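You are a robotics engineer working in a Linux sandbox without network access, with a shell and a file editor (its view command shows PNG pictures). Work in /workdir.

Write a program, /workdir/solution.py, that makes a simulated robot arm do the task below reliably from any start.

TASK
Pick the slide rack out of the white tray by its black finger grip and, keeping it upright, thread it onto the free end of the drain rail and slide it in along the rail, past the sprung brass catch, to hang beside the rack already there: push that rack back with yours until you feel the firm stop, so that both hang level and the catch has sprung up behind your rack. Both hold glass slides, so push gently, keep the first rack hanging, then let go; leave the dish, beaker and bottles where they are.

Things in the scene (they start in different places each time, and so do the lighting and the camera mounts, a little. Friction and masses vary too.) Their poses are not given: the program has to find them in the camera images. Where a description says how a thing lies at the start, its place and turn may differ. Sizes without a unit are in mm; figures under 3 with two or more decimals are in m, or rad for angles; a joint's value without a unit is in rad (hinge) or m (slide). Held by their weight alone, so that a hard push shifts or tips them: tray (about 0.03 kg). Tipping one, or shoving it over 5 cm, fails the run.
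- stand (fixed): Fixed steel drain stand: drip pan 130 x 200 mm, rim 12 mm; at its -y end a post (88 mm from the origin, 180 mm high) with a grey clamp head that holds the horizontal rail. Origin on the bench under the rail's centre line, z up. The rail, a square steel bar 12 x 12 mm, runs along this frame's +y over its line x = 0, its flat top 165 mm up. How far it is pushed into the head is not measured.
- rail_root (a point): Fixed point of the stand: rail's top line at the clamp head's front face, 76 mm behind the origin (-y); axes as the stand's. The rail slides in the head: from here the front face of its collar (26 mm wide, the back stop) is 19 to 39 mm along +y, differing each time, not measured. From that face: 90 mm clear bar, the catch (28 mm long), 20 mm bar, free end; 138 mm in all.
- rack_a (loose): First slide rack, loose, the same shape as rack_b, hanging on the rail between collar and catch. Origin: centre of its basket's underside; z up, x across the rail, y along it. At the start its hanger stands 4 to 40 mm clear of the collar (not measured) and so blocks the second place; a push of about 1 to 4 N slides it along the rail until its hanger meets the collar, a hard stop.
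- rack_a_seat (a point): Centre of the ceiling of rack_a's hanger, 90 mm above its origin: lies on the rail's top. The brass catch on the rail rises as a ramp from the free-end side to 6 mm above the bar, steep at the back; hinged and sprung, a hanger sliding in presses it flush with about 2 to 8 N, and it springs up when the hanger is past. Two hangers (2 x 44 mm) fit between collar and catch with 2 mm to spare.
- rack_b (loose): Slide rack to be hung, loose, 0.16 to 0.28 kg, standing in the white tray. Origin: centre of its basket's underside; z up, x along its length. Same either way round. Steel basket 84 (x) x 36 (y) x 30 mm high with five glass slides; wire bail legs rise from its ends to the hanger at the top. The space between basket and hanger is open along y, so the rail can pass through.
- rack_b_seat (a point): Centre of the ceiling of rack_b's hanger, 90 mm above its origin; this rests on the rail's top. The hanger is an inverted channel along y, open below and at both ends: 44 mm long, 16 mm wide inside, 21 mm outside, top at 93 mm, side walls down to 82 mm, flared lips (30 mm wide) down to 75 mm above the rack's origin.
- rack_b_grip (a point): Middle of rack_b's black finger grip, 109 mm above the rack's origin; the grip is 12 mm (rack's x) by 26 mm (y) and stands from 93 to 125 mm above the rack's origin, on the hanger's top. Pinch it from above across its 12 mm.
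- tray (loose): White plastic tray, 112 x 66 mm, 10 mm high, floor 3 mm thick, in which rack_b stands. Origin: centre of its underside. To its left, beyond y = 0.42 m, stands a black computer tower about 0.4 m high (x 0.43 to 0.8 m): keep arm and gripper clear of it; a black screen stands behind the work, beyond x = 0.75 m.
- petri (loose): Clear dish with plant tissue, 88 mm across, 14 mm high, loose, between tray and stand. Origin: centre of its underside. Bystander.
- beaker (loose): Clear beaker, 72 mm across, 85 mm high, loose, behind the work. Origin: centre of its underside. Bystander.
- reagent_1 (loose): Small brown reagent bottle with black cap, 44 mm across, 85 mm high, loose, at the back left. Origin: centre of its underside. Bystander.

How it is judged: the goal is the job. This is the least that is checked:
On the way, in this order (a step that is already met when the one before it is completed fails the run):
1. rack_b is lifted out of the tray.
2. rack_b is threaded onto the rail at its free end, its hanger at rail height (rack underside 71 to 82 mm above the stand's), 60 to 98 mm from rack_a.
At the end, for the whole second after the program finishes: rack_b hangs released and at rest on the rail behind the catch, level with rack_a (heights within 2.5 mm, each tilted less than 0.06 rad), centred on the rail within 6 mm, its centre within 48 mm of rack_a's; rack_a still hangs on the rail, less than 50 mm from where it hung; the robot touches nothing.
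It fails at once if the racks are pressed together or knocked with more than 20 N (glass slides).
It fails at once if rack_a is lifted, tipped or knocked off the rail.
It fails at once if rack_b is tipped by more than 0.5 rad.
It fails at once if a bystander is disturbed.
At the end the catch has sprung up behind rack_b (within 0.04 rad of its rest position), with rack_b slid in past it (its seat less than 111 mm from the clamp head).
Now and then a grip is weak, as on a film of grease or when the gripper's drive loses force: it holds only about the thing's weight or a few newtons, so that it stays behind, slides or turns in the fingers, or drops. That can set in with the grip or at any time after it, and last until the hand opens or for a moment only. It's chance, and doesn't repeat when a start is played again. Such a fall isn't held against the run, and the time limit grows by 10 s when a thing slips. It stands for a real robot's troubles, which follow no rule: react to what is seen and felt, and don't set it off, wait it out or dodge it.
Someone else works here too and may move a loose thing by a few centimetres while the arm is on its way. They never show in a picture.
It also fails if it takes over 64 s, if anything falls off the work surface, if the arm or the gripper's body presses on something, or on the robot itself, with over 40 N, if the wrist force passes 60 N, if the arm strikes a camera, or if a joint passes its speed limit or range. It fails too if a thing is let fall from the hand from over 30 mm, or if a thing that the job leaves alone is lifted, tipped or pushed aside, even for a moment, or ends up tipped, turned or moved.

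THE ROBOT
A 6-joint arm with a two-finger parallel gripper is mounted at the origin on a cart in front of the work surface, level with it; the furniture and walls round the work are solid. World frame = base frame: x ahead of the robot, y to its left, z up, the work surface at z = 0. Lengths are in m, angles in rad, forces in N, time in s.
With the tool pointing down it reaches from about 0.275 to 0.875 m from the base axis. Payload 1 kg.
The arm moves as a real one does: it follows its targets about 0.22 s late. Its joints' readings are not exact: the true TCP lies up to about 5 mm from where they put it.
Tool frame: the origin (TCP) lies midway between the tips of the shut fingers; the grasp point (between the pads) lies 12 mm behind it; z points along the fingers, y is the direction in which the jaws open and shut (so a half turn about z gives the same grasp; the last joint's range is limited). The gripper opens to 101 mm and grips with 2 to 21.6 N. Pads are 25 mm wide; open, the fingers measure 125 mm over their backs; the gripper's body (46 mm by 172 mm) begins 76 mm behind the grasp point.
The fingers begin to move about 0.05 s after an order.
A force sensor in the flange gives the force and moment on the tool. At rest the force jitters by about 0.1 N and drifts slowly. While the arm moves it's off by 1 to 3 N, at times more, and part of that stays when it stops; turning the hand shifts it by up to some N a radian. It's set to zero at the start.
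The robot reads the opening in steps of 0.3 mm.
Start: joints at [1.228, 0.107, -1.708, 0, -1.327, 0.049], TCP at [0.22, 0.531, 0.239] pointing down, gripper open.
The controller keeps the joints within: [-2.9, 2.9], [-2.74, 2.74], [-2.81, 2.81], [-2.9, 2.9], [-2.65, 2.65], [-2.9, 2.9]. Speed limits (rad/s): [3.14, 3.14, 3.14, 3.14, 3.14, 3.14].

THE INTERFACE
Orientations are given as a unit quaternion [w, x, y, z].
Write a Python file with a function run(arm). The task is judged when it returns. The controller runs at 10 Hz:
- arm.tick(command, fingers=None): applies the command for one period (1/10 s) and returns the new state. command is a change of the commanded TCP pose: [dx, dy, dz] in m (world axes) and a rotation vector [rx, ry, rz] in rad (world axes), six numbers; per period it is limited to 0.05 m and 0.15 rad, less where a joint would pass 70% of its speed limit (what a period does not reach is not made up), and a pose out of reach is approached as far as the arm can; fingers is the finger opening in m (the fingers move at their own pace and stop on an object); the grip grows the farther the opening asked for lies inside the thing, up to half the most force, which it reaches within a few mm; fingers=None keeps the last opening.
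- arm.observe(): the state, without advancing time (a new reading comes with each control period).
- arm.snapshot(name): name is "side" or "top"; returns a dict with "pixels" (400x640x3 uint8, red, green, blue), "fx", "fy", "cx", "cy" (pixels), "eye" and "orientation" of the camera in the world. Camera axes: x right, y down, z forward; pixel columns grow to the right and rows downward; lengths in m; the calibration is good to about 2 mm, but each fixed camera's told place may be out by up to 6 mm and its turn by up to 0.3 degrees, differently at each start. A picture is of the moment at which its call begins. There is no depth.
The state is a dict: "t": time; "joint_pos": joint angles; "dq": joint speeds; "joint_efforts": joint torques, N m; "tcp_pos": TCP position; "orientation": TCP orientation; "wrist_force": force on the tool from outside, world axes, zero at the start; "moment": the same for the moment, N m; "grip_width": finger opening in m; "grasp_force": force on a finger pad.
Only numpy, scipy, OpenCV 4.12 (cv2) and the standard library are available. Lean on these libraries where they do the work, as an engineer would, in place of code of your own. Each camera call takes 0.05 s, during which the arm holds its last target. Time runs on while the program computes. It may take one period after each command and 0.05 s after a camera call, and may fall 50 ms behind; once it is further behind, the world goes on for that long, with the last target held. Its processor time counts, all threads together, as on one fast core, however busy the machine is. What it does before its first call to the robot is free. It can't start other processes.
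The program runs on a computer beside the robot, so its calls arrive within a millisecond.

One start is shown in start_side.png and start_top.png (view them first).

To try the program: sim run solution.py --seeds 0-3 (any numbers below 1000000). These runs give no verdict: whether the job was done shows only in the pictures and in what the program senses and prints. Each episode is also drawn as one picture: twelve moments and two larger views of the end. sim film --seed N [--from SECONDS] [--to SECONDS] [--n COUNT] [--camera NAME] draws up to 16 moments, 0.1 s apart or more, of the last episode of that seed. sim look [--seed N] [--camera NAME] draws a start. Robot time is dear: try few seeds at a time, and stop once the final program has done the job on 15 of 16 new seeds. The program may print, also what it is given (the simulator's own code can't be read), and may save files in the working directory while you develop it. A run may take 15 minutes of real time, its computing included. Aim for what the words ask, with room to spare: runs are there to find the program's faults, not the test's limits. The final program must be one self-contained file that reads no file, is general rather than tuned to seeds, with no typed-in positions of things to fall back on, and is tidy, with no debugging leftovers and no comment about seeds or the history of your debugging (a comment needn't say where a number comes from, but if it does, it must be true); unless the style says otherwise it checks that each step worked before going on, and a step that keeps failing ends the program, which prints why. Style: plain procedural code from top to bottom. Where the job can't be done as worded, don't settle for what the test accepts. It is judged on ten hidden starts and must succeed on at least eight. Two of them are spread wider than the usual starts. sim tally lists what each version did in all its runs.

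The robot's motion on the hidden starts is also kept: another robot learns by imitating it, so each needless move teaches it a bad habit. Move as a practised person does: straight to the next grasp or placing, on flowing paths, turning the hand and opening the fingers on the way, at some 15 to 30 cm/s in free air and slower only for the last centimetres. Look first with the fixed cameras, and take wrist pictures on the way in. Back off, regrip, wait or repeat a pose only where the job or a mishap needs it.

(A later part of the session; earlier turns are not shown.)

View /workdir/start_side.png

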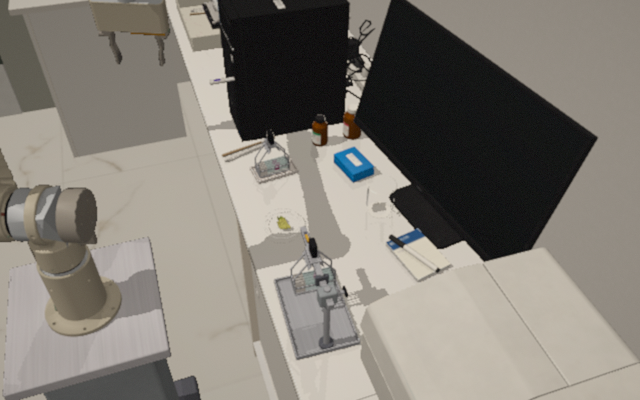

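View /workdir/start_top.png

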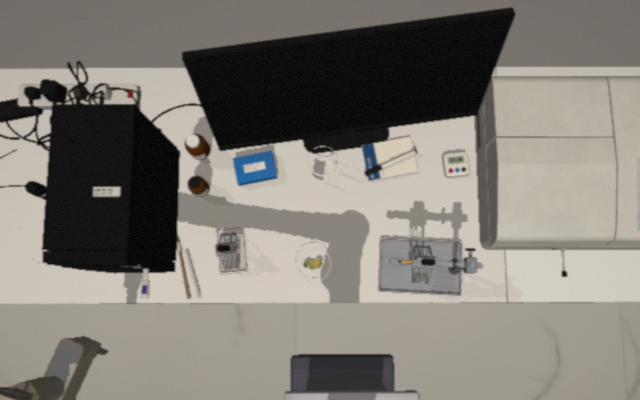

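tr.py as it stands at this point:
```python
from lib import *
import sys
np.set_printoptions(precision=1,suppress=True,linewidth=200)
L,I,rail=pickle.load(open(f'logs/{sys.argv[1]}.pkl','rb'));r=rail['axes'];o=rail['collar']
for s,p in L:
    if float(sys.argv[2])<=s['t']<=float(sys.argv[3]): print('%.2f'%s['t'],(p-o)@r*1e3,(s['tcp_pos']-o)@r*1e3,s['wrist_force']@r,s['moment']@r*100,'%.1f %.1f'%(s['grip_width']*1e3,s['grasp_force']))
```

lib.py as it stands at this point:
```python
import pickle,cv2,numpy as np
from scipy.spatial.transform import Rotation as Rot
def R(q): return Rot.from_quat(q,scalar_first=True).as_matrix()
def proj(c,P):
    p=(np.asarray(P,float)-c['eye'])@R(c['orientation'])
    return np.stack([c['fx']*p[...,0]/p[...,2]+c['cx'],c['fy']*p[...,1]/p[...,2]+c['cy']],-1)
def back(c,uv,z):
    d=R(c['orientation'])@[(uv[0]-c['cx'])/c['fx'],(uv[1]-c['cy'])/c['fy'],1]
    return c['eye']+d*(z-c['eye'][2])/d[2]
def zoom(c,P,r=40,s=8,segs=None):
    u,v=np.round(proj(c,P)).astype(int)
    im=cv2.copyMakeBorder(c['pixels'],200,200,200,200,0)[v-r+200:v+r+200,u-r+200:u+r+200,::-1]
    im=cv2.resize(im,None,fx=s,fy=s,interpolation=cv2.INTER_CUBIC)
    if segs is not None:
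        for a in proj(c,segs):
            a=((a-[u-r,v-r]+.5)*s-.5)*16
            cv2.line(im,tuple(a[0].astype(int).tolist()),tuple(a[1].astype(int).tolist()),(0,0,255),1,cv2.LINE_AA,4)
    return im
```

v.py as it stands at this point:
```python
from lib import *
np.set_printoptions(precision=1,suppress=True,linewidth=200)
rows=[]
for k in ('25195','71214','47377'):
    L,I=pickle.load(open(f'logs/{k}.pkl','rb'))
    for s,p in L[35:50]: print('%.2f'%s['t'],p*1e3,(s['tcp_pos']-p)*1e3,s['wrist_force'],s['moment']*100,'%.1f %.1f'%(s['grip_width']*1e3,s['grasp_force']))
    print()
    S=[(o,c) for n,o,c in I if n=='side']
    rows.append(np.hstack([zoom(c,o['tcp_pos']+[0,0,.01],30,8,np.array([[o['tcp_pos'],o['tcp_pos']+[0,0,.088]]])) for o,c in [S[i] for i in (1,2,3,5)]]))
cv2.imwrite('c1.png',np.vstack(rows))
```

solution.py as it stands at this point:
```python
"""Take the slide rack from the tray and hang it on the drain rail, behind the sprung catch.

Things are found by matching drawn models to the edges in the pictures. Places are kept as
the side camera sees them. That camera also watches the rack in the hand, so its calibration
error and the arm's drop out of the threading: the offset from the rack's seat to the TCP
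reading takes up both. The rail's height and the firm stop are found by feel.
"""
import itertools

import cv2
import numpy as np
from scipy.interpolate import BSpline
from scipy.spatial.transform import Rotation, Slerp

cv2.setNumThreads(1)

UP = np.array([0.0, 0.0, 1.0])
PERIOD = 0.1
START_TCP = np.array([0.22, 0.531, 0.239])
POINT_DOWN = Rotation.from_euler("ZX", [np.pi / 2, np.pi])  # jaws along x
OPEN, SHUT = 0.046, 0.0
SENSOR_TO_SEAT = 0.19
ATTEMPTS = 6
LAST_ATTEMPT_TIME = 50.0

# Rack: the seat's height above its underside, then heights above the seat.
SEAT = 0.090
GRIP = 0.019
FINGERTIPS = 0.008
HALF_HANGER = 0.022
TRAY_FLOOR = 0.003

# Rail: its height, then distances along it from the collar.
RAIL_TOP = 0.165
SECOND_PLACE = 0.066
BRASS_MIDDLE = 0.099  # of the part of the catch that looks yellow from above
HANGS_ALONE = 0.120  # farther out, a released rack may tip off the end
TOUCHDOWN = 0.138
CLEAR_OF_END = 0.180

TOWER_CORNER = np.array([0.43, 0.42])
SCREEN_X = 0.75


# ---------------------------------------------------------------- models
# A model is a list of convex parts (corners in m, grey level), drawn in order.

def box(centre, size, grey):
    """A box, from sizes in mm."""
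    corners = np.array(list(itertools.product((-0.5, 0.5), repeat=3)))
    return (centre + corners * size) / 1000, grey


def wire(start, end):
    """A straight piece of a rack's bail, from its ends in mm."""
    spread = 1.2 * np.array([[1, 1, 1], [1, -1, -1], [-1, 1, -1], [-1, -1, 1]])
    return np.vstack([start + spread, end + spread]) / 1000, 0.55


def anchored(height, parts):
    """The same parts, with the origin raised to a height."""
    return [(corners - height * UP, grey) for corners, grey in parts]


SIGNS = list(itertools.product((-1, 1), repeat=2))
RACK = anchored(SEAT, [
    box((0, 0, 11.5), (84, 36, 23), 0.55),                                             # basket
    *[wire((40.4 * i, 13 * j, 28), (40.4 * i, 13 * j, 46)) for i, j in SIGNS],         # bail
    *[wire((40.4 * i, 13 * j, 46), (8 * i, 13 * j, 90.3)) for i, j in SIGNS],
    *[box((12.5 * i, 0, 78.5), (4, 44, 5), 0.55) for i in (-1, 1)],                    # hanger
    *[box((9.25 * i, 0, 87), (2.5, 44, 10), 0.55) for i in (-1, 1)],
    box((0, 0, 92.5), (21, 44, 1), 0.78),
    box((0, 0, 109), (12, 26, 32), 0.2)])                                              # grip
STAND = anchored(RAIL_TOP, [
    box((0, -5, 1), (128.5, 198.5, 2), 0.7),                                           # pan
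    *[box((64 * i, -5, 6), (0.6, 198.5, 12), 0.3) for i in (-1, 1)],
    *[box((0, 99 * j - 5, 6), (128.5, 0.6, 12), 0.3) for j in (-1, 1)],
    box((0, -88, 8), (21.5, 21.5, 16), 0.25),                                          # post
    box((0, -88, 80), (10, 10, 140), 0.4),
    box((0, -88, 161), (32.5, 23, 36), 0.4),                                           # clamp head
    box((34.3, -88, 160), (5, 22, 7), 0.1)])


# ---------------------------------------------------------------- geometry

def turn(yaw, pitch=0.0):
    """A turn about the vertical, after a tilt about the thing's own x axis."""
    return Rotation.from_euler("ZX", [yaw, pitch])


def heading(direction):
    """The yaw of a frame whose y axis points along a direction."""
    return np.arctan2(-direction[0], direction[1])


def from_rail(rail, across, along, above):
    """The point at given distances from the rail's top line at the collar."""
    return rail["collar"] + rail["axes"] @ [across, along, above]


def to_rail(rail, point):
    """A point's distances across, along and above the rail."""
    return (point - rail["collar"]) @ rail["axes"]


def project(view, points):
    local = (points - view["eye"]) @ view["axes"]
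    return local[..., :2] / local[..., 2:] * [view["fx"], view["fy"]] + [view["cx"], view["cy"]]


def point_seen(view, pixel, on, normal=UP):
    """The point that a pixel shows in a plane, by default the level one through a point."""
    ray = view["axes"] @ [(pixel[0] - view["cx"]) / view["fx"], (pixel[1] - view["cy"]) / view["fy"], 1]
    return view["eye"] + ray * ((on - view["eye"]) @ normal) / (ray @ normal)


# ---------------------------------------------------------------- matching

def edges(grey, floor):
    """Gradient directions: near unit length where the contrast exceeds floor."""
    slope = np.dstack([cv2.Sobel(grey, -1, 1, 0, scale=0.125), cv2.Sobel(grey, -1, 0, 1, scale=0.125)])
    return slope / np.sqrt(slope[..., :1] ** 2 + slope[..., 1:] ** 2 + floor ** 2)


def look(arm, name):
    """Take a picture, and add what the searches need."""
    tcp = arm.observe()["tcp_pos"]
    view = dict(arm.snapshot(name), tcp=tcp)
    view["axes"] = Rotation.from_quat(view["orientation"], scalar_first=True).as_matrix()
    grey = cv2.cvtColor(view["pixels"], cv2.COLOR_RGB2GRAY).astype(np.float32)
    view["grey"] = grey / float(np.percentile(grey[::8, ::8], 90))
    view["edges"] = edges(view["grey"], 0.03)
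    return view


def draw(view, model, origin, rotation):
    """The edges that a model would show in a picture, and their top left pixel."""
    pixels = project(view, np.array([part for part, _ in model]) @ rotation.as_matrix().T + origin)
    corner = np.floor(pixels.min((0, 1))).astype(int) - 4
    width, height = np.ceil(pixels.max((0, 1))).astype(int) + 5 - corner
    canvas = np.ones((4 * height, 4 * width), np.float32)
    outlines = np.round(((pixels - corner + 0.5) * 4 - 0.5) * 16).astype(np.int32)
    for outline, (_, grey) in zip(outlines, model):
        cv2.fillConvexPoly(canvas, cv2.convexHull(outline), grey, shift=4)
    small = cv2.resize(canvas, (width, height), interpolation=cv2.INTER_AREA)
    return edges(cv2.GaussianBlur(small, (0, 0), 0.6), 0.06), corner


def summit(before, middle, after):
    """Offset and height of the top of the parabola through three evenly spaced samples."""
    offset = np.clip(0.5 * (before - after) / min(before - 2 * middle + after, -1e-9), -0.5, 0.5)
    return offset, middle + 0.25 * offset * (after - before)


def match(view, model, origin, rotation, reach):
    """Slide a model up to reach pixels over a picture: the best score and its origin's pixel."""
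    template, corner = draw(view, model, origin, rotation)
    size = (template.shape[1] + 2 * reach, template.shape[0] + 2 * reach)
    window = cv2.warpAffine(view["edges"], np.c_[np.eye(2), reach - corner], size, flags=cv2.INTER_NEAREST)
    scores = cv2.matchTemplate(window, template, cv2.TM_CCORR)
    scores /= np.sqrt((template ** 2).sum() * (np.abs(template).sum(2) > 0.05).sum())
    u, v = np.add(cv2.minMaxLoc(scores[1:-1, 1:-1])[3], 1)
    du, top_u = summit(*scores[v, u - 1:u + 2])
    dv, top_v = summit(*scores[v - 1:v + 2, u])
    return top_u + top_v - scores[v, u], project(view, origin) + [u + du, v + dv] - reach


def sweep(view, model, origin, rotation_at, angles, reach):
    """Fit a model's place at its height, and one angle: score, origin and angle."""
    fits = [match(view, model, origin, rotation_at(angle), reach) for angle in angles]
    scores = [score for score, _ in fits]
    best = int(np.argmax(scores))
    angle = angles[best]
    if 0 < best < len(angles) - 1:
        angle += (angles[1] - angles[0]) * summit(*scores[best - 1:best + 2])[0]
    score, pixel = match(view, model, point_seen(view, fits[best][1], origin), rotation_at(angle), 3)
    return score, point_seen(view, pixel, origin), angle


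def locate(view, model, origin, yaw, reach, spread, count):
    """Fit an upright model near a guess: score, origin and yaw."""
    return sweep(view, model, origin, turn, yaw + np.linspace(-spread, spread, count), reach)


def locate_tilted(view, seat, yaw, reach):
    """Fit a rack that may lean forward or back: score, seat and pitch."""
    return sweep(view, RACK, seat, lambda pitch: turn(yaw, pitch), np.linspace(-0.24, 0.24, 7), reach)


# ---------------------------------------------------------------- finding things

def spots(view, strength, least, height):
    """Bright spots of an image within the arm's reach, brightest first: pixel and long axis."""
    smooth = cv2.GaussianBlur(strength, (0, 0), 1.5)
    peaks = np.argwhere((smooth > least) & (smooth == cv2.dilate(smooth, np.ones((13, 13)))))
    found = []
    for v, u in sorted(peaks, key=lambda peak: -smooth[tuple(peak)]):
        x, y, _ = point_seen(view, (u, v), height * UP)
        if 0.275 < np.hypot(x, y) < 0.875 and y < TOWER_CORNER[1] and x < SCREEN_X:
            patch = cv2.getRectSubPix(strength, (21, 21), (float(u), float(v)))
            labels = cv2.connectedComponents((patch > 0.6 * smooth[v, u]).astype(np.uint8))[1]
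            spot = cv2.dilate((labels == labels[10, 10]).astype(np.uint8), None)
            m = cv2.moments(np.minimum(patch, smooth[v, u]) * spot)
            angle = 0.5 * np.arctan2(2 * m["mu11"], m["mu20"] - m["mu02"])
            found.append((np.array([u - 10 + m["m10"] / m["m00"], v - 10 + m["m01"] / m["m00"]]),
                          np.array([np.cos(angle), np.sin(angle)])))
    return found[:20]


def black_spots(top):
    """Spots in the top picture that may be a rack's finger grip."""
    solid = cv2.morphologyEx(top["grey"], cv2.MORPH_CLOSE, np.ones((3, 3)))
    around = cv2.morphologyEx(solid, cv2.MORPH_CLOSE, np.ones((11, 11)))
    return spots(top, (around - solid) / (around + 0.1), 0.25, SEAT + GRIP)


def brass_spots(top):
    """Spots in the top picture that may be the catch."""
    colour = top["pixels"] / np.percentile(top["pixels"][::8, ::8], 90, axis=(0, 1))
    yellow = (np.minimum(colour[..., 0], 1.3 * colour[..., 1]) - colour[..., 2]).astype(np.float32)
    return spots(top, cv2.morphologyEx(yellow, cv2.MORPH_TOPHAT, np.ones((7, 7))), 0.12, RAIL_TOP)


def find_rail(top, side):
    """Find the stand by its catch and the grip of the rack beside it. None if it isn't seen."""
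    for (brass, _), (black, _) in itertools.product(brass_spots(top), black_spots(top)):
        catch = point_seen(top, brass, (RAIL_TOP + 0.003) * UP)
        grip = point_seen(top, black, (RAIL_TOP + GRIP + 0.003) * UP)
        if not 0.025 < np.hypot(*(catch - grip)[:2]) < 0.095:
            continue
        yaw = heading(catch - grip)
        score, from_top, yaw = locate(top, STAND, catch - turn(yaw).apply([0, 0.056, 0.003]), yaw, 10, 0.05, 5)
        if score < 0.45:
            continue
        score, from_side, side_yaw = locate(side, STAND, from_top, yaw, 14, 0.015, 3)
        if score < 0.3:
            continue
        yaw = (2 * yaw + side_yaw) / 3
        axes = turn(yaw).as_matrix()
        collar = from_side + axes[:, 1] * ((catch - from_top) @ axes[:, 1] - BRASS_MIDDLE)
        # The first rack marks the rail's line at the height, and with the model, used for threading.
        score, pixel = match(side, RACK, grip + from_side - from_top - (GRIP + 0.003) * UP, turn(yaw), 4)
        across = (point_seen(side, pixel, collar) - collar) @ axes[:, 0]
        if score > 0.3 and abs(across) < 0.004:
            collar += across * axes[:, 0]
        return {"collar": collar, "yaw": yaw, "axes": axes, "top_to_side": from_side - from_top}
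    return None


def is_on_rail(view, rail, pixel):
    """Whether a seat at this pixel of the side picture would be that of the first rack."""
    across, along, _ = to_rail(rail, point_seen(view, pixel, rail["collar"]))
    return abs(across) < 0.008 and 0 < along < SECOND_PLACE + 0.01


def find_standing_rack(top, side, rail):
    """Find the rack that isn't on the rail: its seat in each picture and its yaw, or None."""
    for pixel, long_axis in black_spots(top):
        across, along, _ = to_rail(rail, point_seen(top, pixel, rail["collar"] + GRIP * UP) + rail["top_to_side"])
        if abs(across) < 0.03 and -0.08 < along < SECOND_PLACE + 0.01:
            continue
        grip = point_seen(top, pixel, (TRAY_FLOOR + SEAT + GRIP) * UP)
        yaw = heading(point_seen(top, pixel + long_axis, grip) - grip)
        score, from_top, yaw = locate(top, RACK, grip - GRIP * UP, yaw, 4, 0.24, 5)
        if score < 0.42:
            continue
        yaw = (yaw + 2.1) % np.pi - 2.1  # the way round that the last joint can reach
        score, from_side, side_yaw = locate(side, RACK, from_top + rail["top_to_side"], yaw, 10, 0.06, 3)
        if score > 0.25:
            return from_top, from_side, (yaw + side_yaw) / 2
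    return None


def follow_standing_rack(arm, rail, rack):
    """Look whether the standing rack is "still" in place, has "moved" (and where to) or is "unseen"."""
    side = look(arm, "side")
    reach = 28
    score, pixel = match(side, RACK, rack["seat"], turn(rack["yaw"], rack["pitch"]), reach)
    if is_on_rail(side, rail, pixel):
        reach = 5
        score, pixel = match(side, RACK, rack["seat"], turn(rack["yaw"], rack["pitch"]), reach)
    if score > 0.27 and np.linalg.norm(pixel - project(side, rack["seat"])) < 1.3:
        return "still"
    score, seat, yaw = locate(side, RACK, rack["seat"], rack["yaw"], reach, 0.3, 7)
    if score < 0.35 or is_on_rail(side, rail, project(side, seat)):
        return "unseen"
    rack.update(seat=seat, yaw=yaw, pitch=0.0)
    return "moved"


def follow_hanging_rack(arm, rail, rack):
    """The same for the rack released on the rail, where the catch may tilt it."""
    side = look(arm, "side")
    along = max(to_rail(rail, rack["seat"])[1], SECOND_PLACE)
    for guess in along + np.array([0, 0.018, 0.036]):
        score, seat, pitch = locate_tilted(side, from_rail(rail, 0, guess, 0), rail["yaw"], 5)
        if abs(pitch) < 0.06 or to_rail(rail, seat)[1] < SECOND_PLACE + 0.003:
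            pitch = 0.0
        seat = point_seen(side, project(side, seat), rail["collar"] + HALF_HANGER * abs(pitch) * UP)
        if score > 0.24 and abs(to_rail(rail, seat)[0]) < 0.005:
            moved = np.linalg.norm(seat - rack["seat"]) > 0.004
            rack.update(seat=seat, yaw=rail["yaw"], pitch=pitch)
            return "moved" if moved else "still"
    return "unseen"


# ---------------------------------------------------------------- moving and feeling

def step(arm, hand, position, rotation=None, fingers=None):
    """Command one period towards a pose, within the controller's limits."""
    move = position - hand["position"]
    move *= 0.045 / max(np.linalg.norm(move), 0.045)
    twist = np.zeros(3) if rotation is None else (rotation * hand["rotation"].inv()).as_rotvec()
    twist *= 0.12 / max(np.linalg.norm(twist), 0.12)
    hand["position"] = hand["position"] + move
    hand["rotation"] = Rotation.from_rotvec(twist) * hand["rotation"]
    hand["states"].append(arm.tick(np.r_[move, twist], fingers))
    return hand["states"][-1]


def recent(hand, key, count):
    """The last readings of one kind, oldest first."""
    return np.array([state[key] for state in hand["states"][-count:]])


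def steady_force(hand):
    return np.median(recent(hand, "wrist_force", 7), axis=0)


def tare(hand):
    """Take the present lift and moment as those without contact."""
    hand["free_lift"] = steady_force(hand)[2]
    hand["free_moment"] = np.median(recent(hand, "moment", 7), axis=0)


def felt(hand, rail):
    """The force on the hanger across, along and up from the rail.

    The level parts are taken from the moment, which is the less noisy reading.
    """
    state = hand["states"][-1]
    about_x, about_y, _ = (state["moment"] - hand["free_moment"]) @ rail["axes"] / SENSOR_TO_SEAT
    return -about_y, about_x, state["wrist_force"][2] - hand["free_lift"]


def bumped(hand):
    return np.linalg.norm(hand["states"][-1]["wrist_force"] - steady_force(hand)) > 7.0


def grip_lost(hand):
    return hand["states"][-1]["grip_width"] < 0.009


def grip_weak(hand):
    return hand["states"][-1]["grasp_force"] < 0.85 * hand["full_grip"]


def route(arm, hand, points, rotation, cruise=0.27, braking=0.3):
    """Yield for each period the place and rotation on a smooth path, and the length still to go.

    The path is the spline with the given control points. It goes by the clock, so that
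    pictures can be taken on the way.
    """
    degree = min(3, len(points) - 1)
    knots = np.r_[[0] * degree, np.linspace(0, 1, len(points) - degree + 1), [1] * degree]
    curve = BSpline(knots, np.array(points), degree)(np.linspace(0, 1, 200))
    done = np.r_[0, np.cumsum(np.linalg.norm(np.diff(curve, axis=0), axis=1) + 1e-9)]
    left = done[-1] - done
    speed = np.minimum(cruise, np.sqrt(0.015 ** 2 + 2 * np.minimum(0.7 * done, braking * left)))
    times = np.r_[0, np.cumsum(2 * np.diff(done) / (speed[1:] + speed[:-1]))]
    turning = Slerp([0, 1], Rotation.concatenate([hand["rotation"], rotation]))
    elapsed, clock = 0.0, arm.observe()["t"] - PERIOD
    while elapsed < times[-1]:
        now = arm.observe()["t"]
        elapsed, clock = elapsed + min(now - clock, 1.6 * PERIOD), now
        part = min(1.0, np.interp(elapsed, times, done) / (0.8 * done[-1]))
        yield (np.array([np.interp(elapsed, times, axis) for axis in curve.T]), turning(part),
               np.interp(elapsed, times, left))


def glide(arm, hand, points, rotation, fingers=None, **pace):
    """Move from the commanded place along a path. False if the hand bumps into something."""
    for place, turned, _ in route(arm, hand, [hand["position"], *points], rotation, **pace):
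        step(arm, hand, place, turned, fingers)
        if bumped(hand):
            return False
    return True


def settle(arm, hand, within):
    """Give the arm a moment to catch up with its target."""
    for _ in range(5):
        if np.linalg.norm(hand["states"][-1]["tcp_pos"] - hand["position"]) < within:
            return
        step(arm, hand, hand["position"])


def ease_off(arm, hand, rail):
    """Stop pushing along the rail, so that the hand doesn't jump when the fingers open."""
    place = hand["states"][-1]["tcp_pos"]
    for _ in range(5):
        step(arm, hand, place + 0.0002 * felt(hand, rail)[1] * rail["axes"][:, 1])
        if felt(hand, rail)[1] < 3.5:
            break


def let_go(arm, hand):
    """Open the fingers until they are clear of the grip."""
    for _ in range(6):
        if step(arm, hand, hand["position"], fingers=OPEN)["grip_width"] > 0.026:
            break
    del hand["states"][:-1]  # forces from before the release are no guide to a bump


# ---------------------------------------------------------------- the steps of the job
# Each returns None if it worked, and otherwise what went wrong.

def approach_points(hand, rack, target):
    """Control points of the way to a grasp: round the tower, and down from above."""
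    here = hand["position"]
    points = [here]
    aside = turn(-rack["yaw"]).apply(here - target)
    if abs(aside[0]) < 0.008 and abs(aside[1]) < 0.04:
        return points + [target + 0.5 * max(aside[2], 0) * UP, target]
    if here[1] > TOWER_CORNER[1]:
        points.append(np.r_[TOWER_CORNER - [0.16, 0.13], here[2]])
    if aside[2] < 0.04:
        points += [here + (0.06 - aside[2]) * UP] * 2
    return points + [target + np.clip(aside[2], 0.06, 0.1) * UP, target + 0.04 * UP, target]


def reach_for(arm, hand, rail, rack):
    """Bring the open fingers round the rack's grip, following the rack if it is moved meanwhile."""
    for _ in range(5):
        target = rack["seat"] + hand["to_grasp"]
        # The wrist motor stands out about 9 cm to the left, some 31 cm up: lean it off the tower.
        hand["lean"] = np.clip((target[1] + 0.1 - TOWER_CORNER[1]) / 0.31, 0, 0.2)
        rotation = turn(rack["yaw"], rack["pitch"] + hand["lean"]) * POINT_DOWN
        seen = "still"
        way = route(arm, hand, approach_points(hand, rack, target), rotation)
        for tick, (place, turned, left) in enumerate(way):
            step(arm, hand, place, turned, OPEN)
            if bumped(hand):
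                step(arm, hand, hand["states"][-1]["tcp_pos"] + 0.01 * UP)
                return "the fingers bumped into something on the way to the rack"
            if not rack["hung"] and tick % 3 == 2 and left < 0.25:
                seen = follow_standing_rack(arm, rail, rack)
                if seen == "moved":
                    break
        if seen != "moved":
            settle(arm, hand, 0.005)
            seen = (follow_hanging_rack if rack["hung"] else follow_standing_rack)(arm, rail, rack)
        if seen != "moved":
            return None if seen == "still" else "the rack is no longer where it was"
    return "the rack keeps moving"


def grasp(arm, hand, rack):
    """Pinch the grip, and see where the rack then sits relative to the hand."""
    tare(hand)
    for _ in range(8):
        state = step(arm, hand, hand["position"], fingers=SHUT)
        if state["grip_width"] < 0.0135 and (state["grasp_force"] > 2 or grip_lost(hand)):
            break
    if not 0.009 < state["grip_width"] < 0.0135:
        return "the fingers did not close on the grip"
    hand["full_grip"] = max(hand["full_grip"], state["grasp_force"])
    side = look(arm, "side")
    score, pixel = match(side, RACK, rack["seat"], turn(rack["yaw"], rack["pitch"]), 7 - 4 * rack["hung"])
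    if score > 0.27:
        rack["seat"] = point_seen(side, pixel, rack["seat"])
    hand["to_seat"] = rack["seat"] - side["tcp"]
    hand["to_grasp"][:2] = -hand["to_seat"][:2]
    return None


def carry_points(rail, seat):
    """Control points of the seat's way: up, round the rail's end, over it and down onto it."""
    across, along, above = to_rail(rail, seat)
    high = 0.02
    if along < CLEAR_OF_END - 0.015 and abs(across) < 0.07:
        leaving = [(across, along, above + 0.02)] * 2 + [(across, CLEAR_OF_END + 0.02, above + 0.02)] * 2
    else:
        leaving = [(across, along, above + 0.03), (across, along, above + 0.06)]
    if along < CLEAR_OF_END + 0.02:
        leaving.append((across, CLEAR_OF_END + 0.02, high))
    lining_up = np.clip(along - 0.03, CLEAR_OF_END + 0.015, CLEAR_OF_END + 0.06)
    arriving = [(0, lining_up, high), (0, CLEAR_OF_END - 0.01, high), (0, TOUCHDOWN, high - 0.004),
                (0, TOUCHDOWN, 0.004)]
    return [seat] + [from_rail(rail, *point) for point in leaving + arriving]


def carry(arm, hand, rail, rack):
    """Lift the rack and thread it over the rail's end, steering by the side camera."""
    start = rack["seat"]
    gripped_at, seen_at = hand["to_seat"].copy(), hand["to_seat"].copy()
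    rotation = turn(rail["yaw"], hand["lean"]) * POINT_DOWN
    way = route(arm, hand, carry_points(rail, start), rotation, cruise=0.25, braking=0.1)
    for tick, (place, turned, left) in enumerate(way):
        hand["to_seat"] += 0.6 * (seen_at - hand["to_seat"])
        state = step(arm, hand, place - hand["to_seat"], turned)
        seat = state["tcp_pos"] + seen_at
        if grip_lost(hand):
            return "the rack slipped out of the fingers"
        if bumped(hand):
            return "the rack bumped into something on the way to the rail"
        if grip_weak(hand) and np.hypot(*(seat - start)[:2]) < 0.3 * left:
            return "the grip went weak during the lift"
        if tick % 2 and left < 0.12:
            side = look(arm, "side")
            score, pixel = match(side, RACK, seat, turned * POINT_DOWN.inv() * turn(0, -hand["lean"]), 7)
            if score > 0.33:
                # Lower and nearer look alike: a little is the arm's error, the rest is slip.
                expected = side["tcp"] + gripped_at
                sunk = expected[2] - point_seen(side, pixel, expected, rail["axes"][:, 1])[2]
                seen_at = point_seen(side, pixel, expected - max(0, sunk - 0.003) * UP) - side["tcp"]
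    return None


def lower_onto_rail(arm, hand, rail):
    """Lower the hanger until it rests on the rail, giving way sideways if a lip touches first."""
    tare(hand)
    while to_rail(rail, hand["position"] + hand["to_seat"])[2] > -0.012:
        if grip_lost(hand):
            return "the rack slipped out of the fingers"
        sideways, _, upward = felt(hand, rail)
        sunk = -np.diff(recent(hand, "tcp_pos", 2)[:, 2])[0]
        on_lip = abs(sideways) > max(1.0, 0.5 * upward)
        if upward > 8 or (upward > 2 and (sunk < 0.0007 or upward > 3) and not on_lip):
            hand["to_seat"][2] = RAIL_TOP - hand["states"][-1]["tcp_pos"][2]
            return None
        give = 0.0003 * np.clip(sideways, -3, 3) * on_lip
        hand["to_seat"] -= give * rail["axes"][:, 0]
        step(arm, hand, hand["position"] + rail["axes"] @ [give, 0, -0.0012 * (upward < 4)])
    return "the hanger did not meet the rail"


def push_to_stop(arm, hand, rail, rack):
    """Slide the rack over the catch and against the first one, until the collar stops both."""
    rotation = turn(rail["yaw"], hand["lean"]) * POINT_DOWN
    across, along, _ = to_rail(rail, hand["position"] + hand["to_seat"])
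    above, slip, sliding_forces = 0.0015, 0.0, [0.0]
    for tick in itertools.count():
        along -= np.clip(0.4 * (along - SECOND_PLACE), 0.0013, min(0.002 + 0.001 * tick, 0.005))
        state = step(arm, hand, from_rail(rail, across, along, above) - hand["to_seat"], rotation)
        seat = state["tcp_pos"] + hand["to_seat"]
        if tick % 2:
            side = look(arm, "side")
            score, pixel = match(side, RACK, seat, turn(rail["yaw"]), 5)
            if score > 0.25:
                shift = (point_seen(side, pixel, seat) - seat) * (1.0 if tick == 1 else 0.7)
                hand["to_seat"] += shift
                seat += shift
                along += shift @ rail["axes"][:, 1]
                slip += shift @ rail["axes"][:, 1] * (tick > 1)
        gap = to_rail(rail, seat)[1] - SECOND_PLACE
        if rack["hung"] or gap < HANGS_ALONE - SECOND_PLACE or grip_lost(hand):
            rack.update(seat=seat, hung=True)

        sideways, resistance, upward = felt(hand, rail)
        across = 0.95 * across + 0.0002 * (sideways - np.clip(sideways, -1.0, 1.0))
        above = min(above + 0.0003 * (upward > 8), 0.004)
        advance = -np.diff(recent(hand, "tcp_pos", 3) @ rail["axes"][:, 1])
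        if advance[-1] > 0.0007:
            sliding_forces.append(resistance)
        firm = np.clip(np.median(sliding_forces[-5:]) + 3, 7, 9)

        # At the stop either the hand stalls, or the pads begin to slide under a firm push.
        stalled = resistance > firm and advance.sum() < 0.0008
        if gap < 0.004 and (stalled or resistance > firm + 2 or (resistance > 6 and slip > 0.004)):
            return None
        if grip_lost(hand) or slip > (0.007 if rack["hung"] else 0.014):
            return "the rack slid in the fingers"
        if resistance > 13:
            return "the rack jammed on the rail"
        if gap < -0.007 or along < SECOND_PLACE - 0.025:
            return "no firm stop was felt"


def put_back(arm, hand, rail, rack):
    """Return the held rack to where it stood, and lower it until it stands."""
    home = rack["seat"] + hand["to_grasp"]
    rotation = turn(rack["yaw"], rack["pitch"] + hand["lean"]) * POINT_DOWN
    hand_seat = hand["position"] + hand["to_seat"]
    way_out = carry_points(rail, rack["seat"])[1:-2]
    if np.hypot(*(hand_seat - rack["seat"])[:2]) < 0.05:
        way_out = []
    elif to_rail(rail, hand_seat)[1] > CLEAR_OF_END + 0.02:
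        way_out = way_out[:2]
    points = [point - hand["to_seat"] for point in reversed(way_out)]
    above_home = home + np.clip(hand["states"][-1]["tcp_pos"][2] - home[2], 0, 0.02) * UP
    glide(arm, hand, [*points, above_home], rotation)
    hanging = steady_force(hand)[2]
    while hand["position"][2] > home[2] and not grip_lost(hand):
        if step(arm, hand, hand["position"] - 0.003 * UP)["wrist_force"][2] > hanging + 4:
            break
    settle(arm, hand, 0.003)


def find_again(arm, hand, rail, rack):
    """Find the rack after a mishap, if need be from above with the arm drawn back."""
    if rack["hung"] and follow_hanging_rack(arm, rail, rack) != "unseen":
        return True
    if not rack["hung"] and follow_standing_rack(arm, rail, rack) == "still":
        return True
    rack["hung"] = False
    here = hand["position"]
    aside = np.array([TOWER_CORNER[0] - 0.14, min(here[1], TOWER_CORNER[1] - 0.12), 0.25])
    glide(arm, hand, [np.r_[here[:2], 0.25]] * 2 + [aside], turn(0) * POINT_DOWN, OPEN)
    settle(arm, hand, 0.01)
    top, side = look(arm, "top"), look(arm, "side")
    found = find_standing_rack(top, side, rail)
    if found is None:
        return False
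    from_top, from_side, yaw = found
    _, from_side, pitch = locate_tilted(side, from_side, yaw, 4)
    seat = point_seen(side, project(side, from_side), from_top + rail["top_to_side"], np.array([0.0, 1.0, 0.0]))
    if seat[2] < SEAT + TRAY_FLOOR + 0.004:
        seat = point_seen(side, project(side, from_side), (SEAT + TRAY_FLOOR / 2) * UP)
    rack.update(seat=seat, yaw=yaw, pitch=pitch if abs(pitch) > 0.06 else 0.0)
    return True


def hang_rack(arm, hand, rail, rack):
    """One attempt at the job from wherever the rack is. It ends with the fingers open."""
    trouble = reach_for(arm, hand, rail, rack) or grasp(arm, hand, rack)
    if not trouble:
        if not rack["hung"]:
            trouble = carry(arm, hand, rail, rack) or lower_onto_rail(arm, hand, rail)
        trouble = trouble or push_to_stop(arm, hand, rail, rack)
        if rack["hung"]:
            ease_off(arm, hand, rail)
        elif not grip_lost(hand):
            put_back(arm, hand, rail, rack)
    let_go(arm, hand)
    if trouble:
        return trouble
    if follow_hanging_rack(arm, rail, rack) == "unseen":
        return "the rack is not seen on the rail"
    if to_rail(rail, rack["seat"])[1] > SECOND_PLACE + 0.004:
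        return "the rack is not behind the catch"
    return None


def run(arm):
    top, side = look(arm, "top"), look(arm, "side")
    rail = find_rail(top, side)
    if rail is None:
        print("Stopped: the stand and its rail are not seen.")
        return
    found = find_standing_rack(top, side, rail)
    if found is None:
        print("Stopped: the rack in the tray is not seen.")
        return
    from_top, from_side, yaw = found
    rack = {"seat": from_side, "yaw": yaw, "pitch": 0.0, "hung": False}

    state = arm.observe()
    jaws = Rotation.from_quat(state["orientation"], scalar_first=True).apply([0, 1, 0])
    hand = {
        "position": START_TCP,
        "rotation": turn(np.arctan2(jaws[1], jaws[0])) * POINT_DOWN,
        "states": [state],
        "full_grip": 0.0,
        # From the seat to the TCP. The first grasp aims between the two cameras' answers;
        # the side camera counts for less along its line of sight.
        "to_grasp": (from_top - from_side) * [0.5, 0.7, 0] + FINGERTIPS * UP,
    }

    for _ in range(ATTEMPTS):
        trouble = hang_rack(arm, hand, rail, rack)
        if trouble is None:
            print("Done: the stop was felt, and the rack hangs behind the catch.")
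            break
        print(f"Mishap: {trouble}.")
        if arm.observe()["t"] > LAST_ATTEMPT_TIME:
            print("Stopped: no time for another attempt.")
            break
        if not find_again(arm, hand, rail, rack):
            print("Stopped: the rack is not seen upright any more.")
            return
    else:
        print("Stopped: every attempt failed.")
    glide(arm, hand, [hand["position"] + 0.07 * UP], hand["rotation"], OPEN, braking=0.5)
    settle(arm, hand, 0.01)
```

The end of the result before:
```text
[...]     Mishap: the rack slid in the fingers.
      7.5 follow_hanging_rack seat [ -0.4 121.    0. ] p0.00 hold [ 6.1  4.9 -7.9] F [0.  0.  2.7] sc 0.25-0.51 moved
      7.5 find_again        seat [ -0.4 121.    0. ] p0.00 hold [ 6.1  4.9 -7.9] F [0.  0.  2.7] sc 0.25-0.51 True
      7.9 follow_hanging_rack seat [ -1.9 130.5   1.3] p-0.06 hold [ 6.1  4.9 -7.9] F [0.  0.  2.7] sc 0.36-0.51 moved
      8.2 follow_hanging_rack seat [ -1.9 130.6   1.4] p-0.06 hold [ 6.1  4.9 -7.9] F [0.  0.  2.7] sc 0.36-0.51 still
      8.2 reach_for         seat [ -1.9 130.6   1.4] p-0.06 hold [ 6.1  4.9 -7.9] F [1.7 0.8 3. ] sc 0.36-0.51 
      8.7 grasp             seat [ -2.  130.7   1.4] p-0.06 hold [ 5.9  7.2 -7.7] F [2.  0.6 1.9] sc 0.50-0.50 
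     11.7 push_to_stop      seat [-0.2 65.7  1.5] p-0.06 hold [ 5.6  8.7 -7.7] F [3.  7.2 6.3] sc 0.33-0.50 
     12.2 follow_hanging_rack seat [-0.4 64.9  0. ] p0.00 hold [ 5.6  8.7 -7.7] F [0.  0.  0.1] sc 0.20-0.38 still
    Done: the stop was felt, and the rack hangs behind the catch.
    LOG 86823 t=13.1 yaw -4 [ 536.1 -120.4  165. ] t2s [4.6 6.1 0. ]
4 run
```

```bash
cd /workdir; sed -i 's/^HANGS_ALONE = 0.120/HANGS_ALONE = 0.116/' solution.py
cat > tamper2.py <<'E'

_T=dict(done=False,n=0)
def _mode():
    y=_G['rail']['yaw'];return 'abort' if y<-.23 else 'weak' if y<-.15 else 'drop' if y>0 else 'drop2'
_fs=find_standing_rack
def find_standing_rack(*a):
    r=_fs(*a)
    if r and not _T.get('m'):
        _T['m']=1;d=np.array([-.025,-.025,0]);return r[0]+d,r[1]+d,r[2]+.15
    return r
_gw=grip_weak
def grip_weak(hand):
    if _mode()=='weak' and not _T['done']:
        _T['n']+=1
        if _T['n']==4: _T['done']=True;return True
    return _gw(hand)
_lo=lower_onto_rail
def lower_onto_rail(*a):
    r=_lo(*a)
    if _mode()=='abort' and not _T['done']: _T['done']=True;return 'fake'
    return r
def _tamper(s,f):
    if _G.get('step')=='carry' and _mode().startswith('drop') and not _T['done']:
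        _T['n']+=1
        n=5 if _mode()=='drop' else 9
        if _T['n']==n: return .02
        if _T['n']==n+1: _T['done']=True;return 0.
    return f
E
cat solution.py logwrap.py tamper2.py > dev.py; sim run dev.py --seeds 0,2,4,6 | grep -v drawn
```

```text
seed 0: ran (18.67 s, 0.12 s of it while the program computed)
  peaks (forces smoothed over 0.04 s; joint_speed as a share of its limit): {'wrist_N': 7.99, 'joint_speed': 0.25}
  printed:
      3.6 reach_for         seat [ 45.9 302.  -72. ] p0.00 hold [0. 0. 0.] F [3.3 1.7 1.4] sc 0.27-0.66 
      4.1 grasp             seat [ 46.3 302.  -72. ] p0.00 hold [-3.5 -1.1 -8. ] F [2.  0.6 0.7] sc 0.63-0.63 
      6.3 carry             seat [ 46.3 302.  -72. ] p0.00 hold [-3.3 -0.9 -8. ] F [2.5 1.1 5. ] sc 0.56-0.72 
      6.9 lower_onto_rail   seat [ 46.3 302.  -72. ] p0.00 hold [-3.3 -0.9 -8.6] F [2.6 0.7 3.3] sc 0.00-0.00 
      9.1 put_back          seat [ 46.3 302.  -72. ] p0.00 hold [-3.3 -0.9 -8.6] F [2.9 1.6 6. ] sc 0.00-0.00 
    Mishap: fake.
      9.3 find_again        seat [ 46.3 302.  -72. ] p0.00 hold [-3.3 -0.9 -8.6] F [0.  0.  3.1] sc 0.60-0.60 True
      9.5 reach_for         seat [ 46.3 302.  -72. ] p0.00 hold [-3.3 -0.9 -8.6] F [1.2 0.1 2.2] sc 0.63-0.63 
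      9.9 grasp             seat [ 46.1 302.1 -72. ] p0.00 hold [-3.4 -1.4 -7.5] F [1.1 0.9 0.9] sc 0.63-0.63 
     12.1 carry             seat [ 46.1 302.1 -72. ] p0.00 hold [-3.4 -1.1 -7.5] F [2.3 1.3 4.9] sc 0.56-0.71 
     12.7 lower_onto_rail   seat [ 46.1 302.1 -72. ] p0.00 hold [-3.4 -1.1 -8.2] F [2.  1.1 3.6] sc 0.00-0.00 
     15.8 push_to_stop      seat [-1.2 64.3  0.2] p0.00 hold [-3.4  0.2 -8.2] F [2.2 7.5 5.1] sc 0.48-0.61 
     16.5 follow_hanging_rack seat [-1.5 64.6  0. ] p0.00 hold [-3.4  0.2 -8.2] F [0. 0. 3.] sc 0.32-0.47 still
    Done: the stop was felt, and the rack hangs behind the catch.
    LOG 25195 t=17.4 yaw -14 [ 452.5 -145.8  165. ] t2s [-6.8 -0.3  0. ]
seed 2: ran (7.8 s, 0.2 s of it while the program computed)
  peaks (forces smoothed over 0.04 s; joint_speed as a share of its limit): {'wrist_N': 13.2, 'joint_speed': 0.34}
  printed:
      3.1 reach_for         seat [ 31.6 374.8 -72. ] p0.00 hold [0. 0. 0.] F [1.1 1.7 1.7] sc 0.31-0.67 
      3.5 grasp             seat [ 37.2 375.3 -72. ] p0.00 hold [ 5.9  5.1 -7.9] F [0.9 0.3 0.8] sc 0.60-0.60 
      4.0 carry             seat [ 37.2 375.3 -72. ] p0.00 hold [ 5.9  5.1 -7.9] F [1.2 2.1 3.2] sc 0.00-0.00 the grip went weak during the lift
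      5.3 put_back          seat [ 37.2 375.3 -72. ] p0.00 hold [ 5.9  5.1 -7.9] F [ 3.5  2.  12.7] sc 0.00-0.00 
    Mishap: the grip went weak during the lift.
      6.4 find_again        seat [ 21.6 371.4 -72. ] p0.00 hold [ 5.9  5.1 -7.9] F [3.5 0.9 7.4] sc 0.06-0.61 False
    Stopped: the rack is not seen upright any more.
    LOG 47377 t=6.5 yaw 5 [ 497.1 -112.2  165. ] t2s [-0.5  6.  -0. ]
seed 4: ran (17.29 s, 0.09 s of it while the program computed)
  peaks (forces smoothed over 0.04 s; joint_speed as a share of its limit): {'wrist_N': 8.16, 'joint_speed': 0.35}
  printed:
      3.0 reach_for         seat [-65.1 411.2 -72. ] p0.00 hold [0. 0. 0.] F [2.5 2.  1.6] sc 0.22-0.50 
      3.4 grasp             seat [-67.4 409.1 -72. ] p0.00 hold [-1.4 -3.3 -8.3] F [2.8 0.8 0.5] sc 0.54-0.54 
      3.8 carry             seat [-67.4 409.1 -72. ] p0.00 hold [-1.4 -3.3 -8.3] F [3.6 2.1 4. ] sc 0.00-0.00 the grip went weak during the lift
      5.0 put_back          seat [-67.4 409.1 -72. ] p0.00 hold [-1.4 -3.3 -8.3] F [2.7 1.3 3.6] sc 0.00-0.00 
    Mishap: the grip went weak during the lift.
      5.3 find_again        seat [-67.4 409.1 -72. ] p0.00 hold [-1.4 -3.3 -8.3] F [0.  0.  0.1] sc 0.52-0.52 True
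      5.4 reach_for         seat [-67.4 409.1 -72. ] p0.00 hold [-1.4 -3.3 -8.3] F [1.3 0.1 0.1] sc 0.51-0.51 
      5.9 grasp             seat [-67.6 409.3 -72. ] p0.00 hold [-1.  -3.7 -7.7] F [2.  0.6 0.4] sc 0.53-0.53 
      6.4 carry             seat [-67.6 409.3 -72. ] p0.00 hold [-1.  -3.7 -7.7] F [2.9 1.1 3. ] sc 0.00-0.00 the rack slipped out of the fingers
    Mishap: the rack slipped out of the fingers.
      6.7 find_again        seat [-67.6 409.3 -72. ] p0.00 hold [-1.  -3.7 -7.7] F [0.  0.  0.1] sc 0.45-0.45 True
      7.8 reach_for         seat [-67.6 409.3 -72. ] p0.00 hold [-1.  -3.7 -7.7] F [3.5 0.7 0.9] sc 0.44-0.47 
      8.2 grasp             seat [-67.6 408.6 -72. ] p0.00 hold [-0.4 -4.8 -8. ] F [2.9 1.2 1. ] sc 0.53-0.53 
     10.8 carry             seat [-67.6 408.6 -72. ] p0.00 hold [-2.1 -7.8 -8. ] F [2.4 1.8 4.7] sc 0.64-0.69 
     11.4 lower_onto_rail   seat [-67.6 408.6 -72. ] p0.00 hold [-2.1 -7.8 -8.6] F [0.8 1.3 3.5] sc 0.00-0.00 
     14.4 push_to_stop      seat [-1.3 65.6  0.3] p0.00 hold [-2.3 -6.4 -8.6] F [1.4 7.5 4.6] sc 0.46-0.60 
     15.1 follow_hanging_rack seat [-1.6 65.3  0. ] p0.00 hold [-2.3 -6.4 -8.6] F [0.  0.  2.8] sc 0.30-0.46 still
    Done: the stop was felt, and the rack hangs behind the catch.
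    LOG 41159 t=16.0 yaw -12 [475.2 -95.6 165. ] t2s [ 2.7 -6.1  0. ]
seed 6: ran (8.27 s, 0.28 s of it while the program computed)
  peaks (forces smoothed over 0.04 s; joint_speed as a share of its limit): {'wrist_N': 4.25, 'joint_speed': 0.35}
  printed:
      3.0 reach_for         seat [-98.1 386.6 -72. ] p0.00 hold [0. 0. 0.] F [3.  1.7 1.4] sc 0.29-0.67 
      3.5 grasp             seat [-94.  387.8 -72. ] p0.00 hold [ 7.4  6.6 -7.8] F [3.  0.4 0.8] sc 0.67-0.67 
      4.6 carry             seat [-94.  387.8 -72. ] p0.00 hold [ 7.4  6.6 -7.8] F [2.9 1.5 4.5] sc 0.00-0.00 the rack slipped out of the fingers
    Mishap: the rack slipped out of the fingers.
      6.9 find_again        seat [-94.  387.8 -72. ] p0.00 hold [ 7.4  6.6 -7.8] F [2.6 1.4 2.1] sc 0.07-0.37 False
    Stopped: the rack is not seen upright any more.
    LOG 86823 t=7.0 yaw -4 [ 536.1 -120.4  165. ] t2s [4.6 6.1 0. ]
4 run
```

```bash
cd /workdir; python3 tr.py 47377 3.5 6.5; sim film --seed 2 --from 3.6 --to 6.6 --n 12; sim film --seed 6 --from 4.1 --to 7 --n 12;  cat > v.py <<'E'
from lib import *
A=[]
for k,P in(('47377',[.5,.25,.05]),('86823',[.48,.2,.05])):
    L,I,rail=pickle.load(open(f'logs/{k}.pkl','rb'))
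    A.append(np.hstack([zoom(c,P,60,4) for n,o,c in I[-5:-1]]))
cv2.imwrite('c1.png',np.vstack(A))
E
python3 v.py
```

View /workdir/c1.png

```text
3.61 [ 31.3 370.1 -59.1] [ 31.3 370.2 -64.1] [ 0.3 -0.   1.3] [-0.1 21.4 -1.2] 11.8 10.8
3.71 [ 31.3 369.9 -47.1] [ 31. 370. -64.] [ 1.1  0.7 -1.8] [ 6.4 -5.9 -0.5] 11.8 10.8
3.81 [ 30.5 367.2 -28.4] [ 27.  368.  -61.3] [-0.8  0.8 -3.2] [-6.2  7.5  1.6] 11.8 10.8
3.91 [ 27.  354.5 -10.8] [ 28.  368.2 -48.2] [ 0.   2.1 -2.7] [8.5 1.  1.7] 11.8 10.8
4.01 [ 22.  336.4  -0.8] [ 29.9 363.8 -28. ] [ 1.2  1.4 -0.7] [ 3.6  3.  -0.1] 15.2 0.0
4.11 [ 22.9 339.4  -4.7] [ 29.7 353.4 -10.6] [0.1 0.  1. ] [-1.8 -0.3  0. ] 19.5 0.0
4.21 [ 24.9 346.7 -14. ] [ 27.6 345.7  -4. ] [-0.4  0.9  1.3] [-5.6  0.2  1.9] 19.9 0.0
4.31 [ 27.2 355.1 -24.7] [ 25.4 344.7  -7.9] [ 0.6 -0.1  0.2] [-2.9  4.1  0.5] 19.9 0.0
4.41 [ 29.  361.6 -33.1] [ 26.  348.7 -15.8] [0.6 0.5 0.4] [-1.4  0.2  1.3] 19.9 0.0
4.51 [ 30.3 366.4 -39.2] [ 25.7 354.3 -26. ] [-1.5  0.8  0.6] [0.1 2.2 0.3] 19.9 0.0
4.61 [ 31.1 369.3 -42.9] [ 26.8 360.1 -34.1] [ 0.3 -0.6 -0.3] [ 0.7  2.  -0. ] 19.9 0.0
4.71 [ 31.3 370.2 -44. ] [ 28.8 365.1 -39. ] [ 0.7 -0.4  0.4] [ 2.5 -0.4 -0.6] 19.9 0.0
4.81 [ 31.3 370.2 -47. ] [ 30.3 367.8 -39.1] [-1.3 -0.1  6. ] [-25.9  50.7   0.7] 19.9 3.6
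4.91 [ 31.3 370.2 -47. ] [ 32.3 369.6 -39.1] [-2.1 -1.4  9.5] [-37.4  62.6   0.6] 19.9 5.1
5.01 [ 31.3 370.2 -47. ] [ 33.1 370.3 -39. ] [-2.6 -1.8 11. ] [-44.6  74.1   1.6] 19.9 5.8
5.11 [ 31.3 370.2 -47. ] [ 33.3 370.7 -39. ] [-3.  -2.  11.8] [-46.8  84.4   0.6] 19.9 6.2
5.21 [ 31.3 370.2 -47. ] [ 33.4 370.8 -38.9] [-3.5 -2.  12.7] [-48.2  87.7   0.6] 19.9 6.3
5.31 [ 31.3 370.2 -47. ] [ 33.5 370.9 -38.9] [-3.4 -1.6 12.6] [-48.7  88.4   0.5] 19.9 6.4
5.41 [ 31.3 370.2 -47. ] [ 34.5 371.  -39. ] [-2.7 -1.1 12.4] [-49.2  57.5   3.1] 23.3 6.2
5.51 [ 31.3 370.2 -47. ] [ 39.9 372.2 -38.3] [ 2.  -1.   8.4] [-33.3 -40.8   3.8] 35.4 4.4
5.66 [ 31.3 370.2 -42. ] [ 40.5 373.1 -38.5] [3.3 0.2 7.3] [ -9.7 -42.3   6.2] 45.5 3.8
5.76 [ 31.3 370.2 -30. ] [ 39.5 373.2 -38.1] [3.5 0.1 6.2] [ -6.2 -44.6   4.3] 45.8 2.9
5.86 [ 31.1 370.2 -11. ] [ 34.4 371.9 -36.9] [ 1.7 -0.2  0.3] [  3.3 -17.4   0.7] 45.8 0.4
5.96 [ 30.  370.3  14.5] [ 27.2 369.4 -31.8] [-1.1  0.6 -2.5] [-2.8  7.1  0.9] 45.8 0.0
6.06 [ 30.  370.3  14.5] [ 29.1 370.4 -11.8] [-0.4 -0.1  0.7] [-1.2  4.9  0.2] 45.8 0.0
6.16 [ 30.  370.3  14.5] [ 31.8 371.9   5.3] [0.8 0.9 1. ] [ 2.  -2.4  0.9] 45.8 0.0
picture: /workdir/pics/part_0_2.png
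picture: /workdir/pics/part_1_6.png
```

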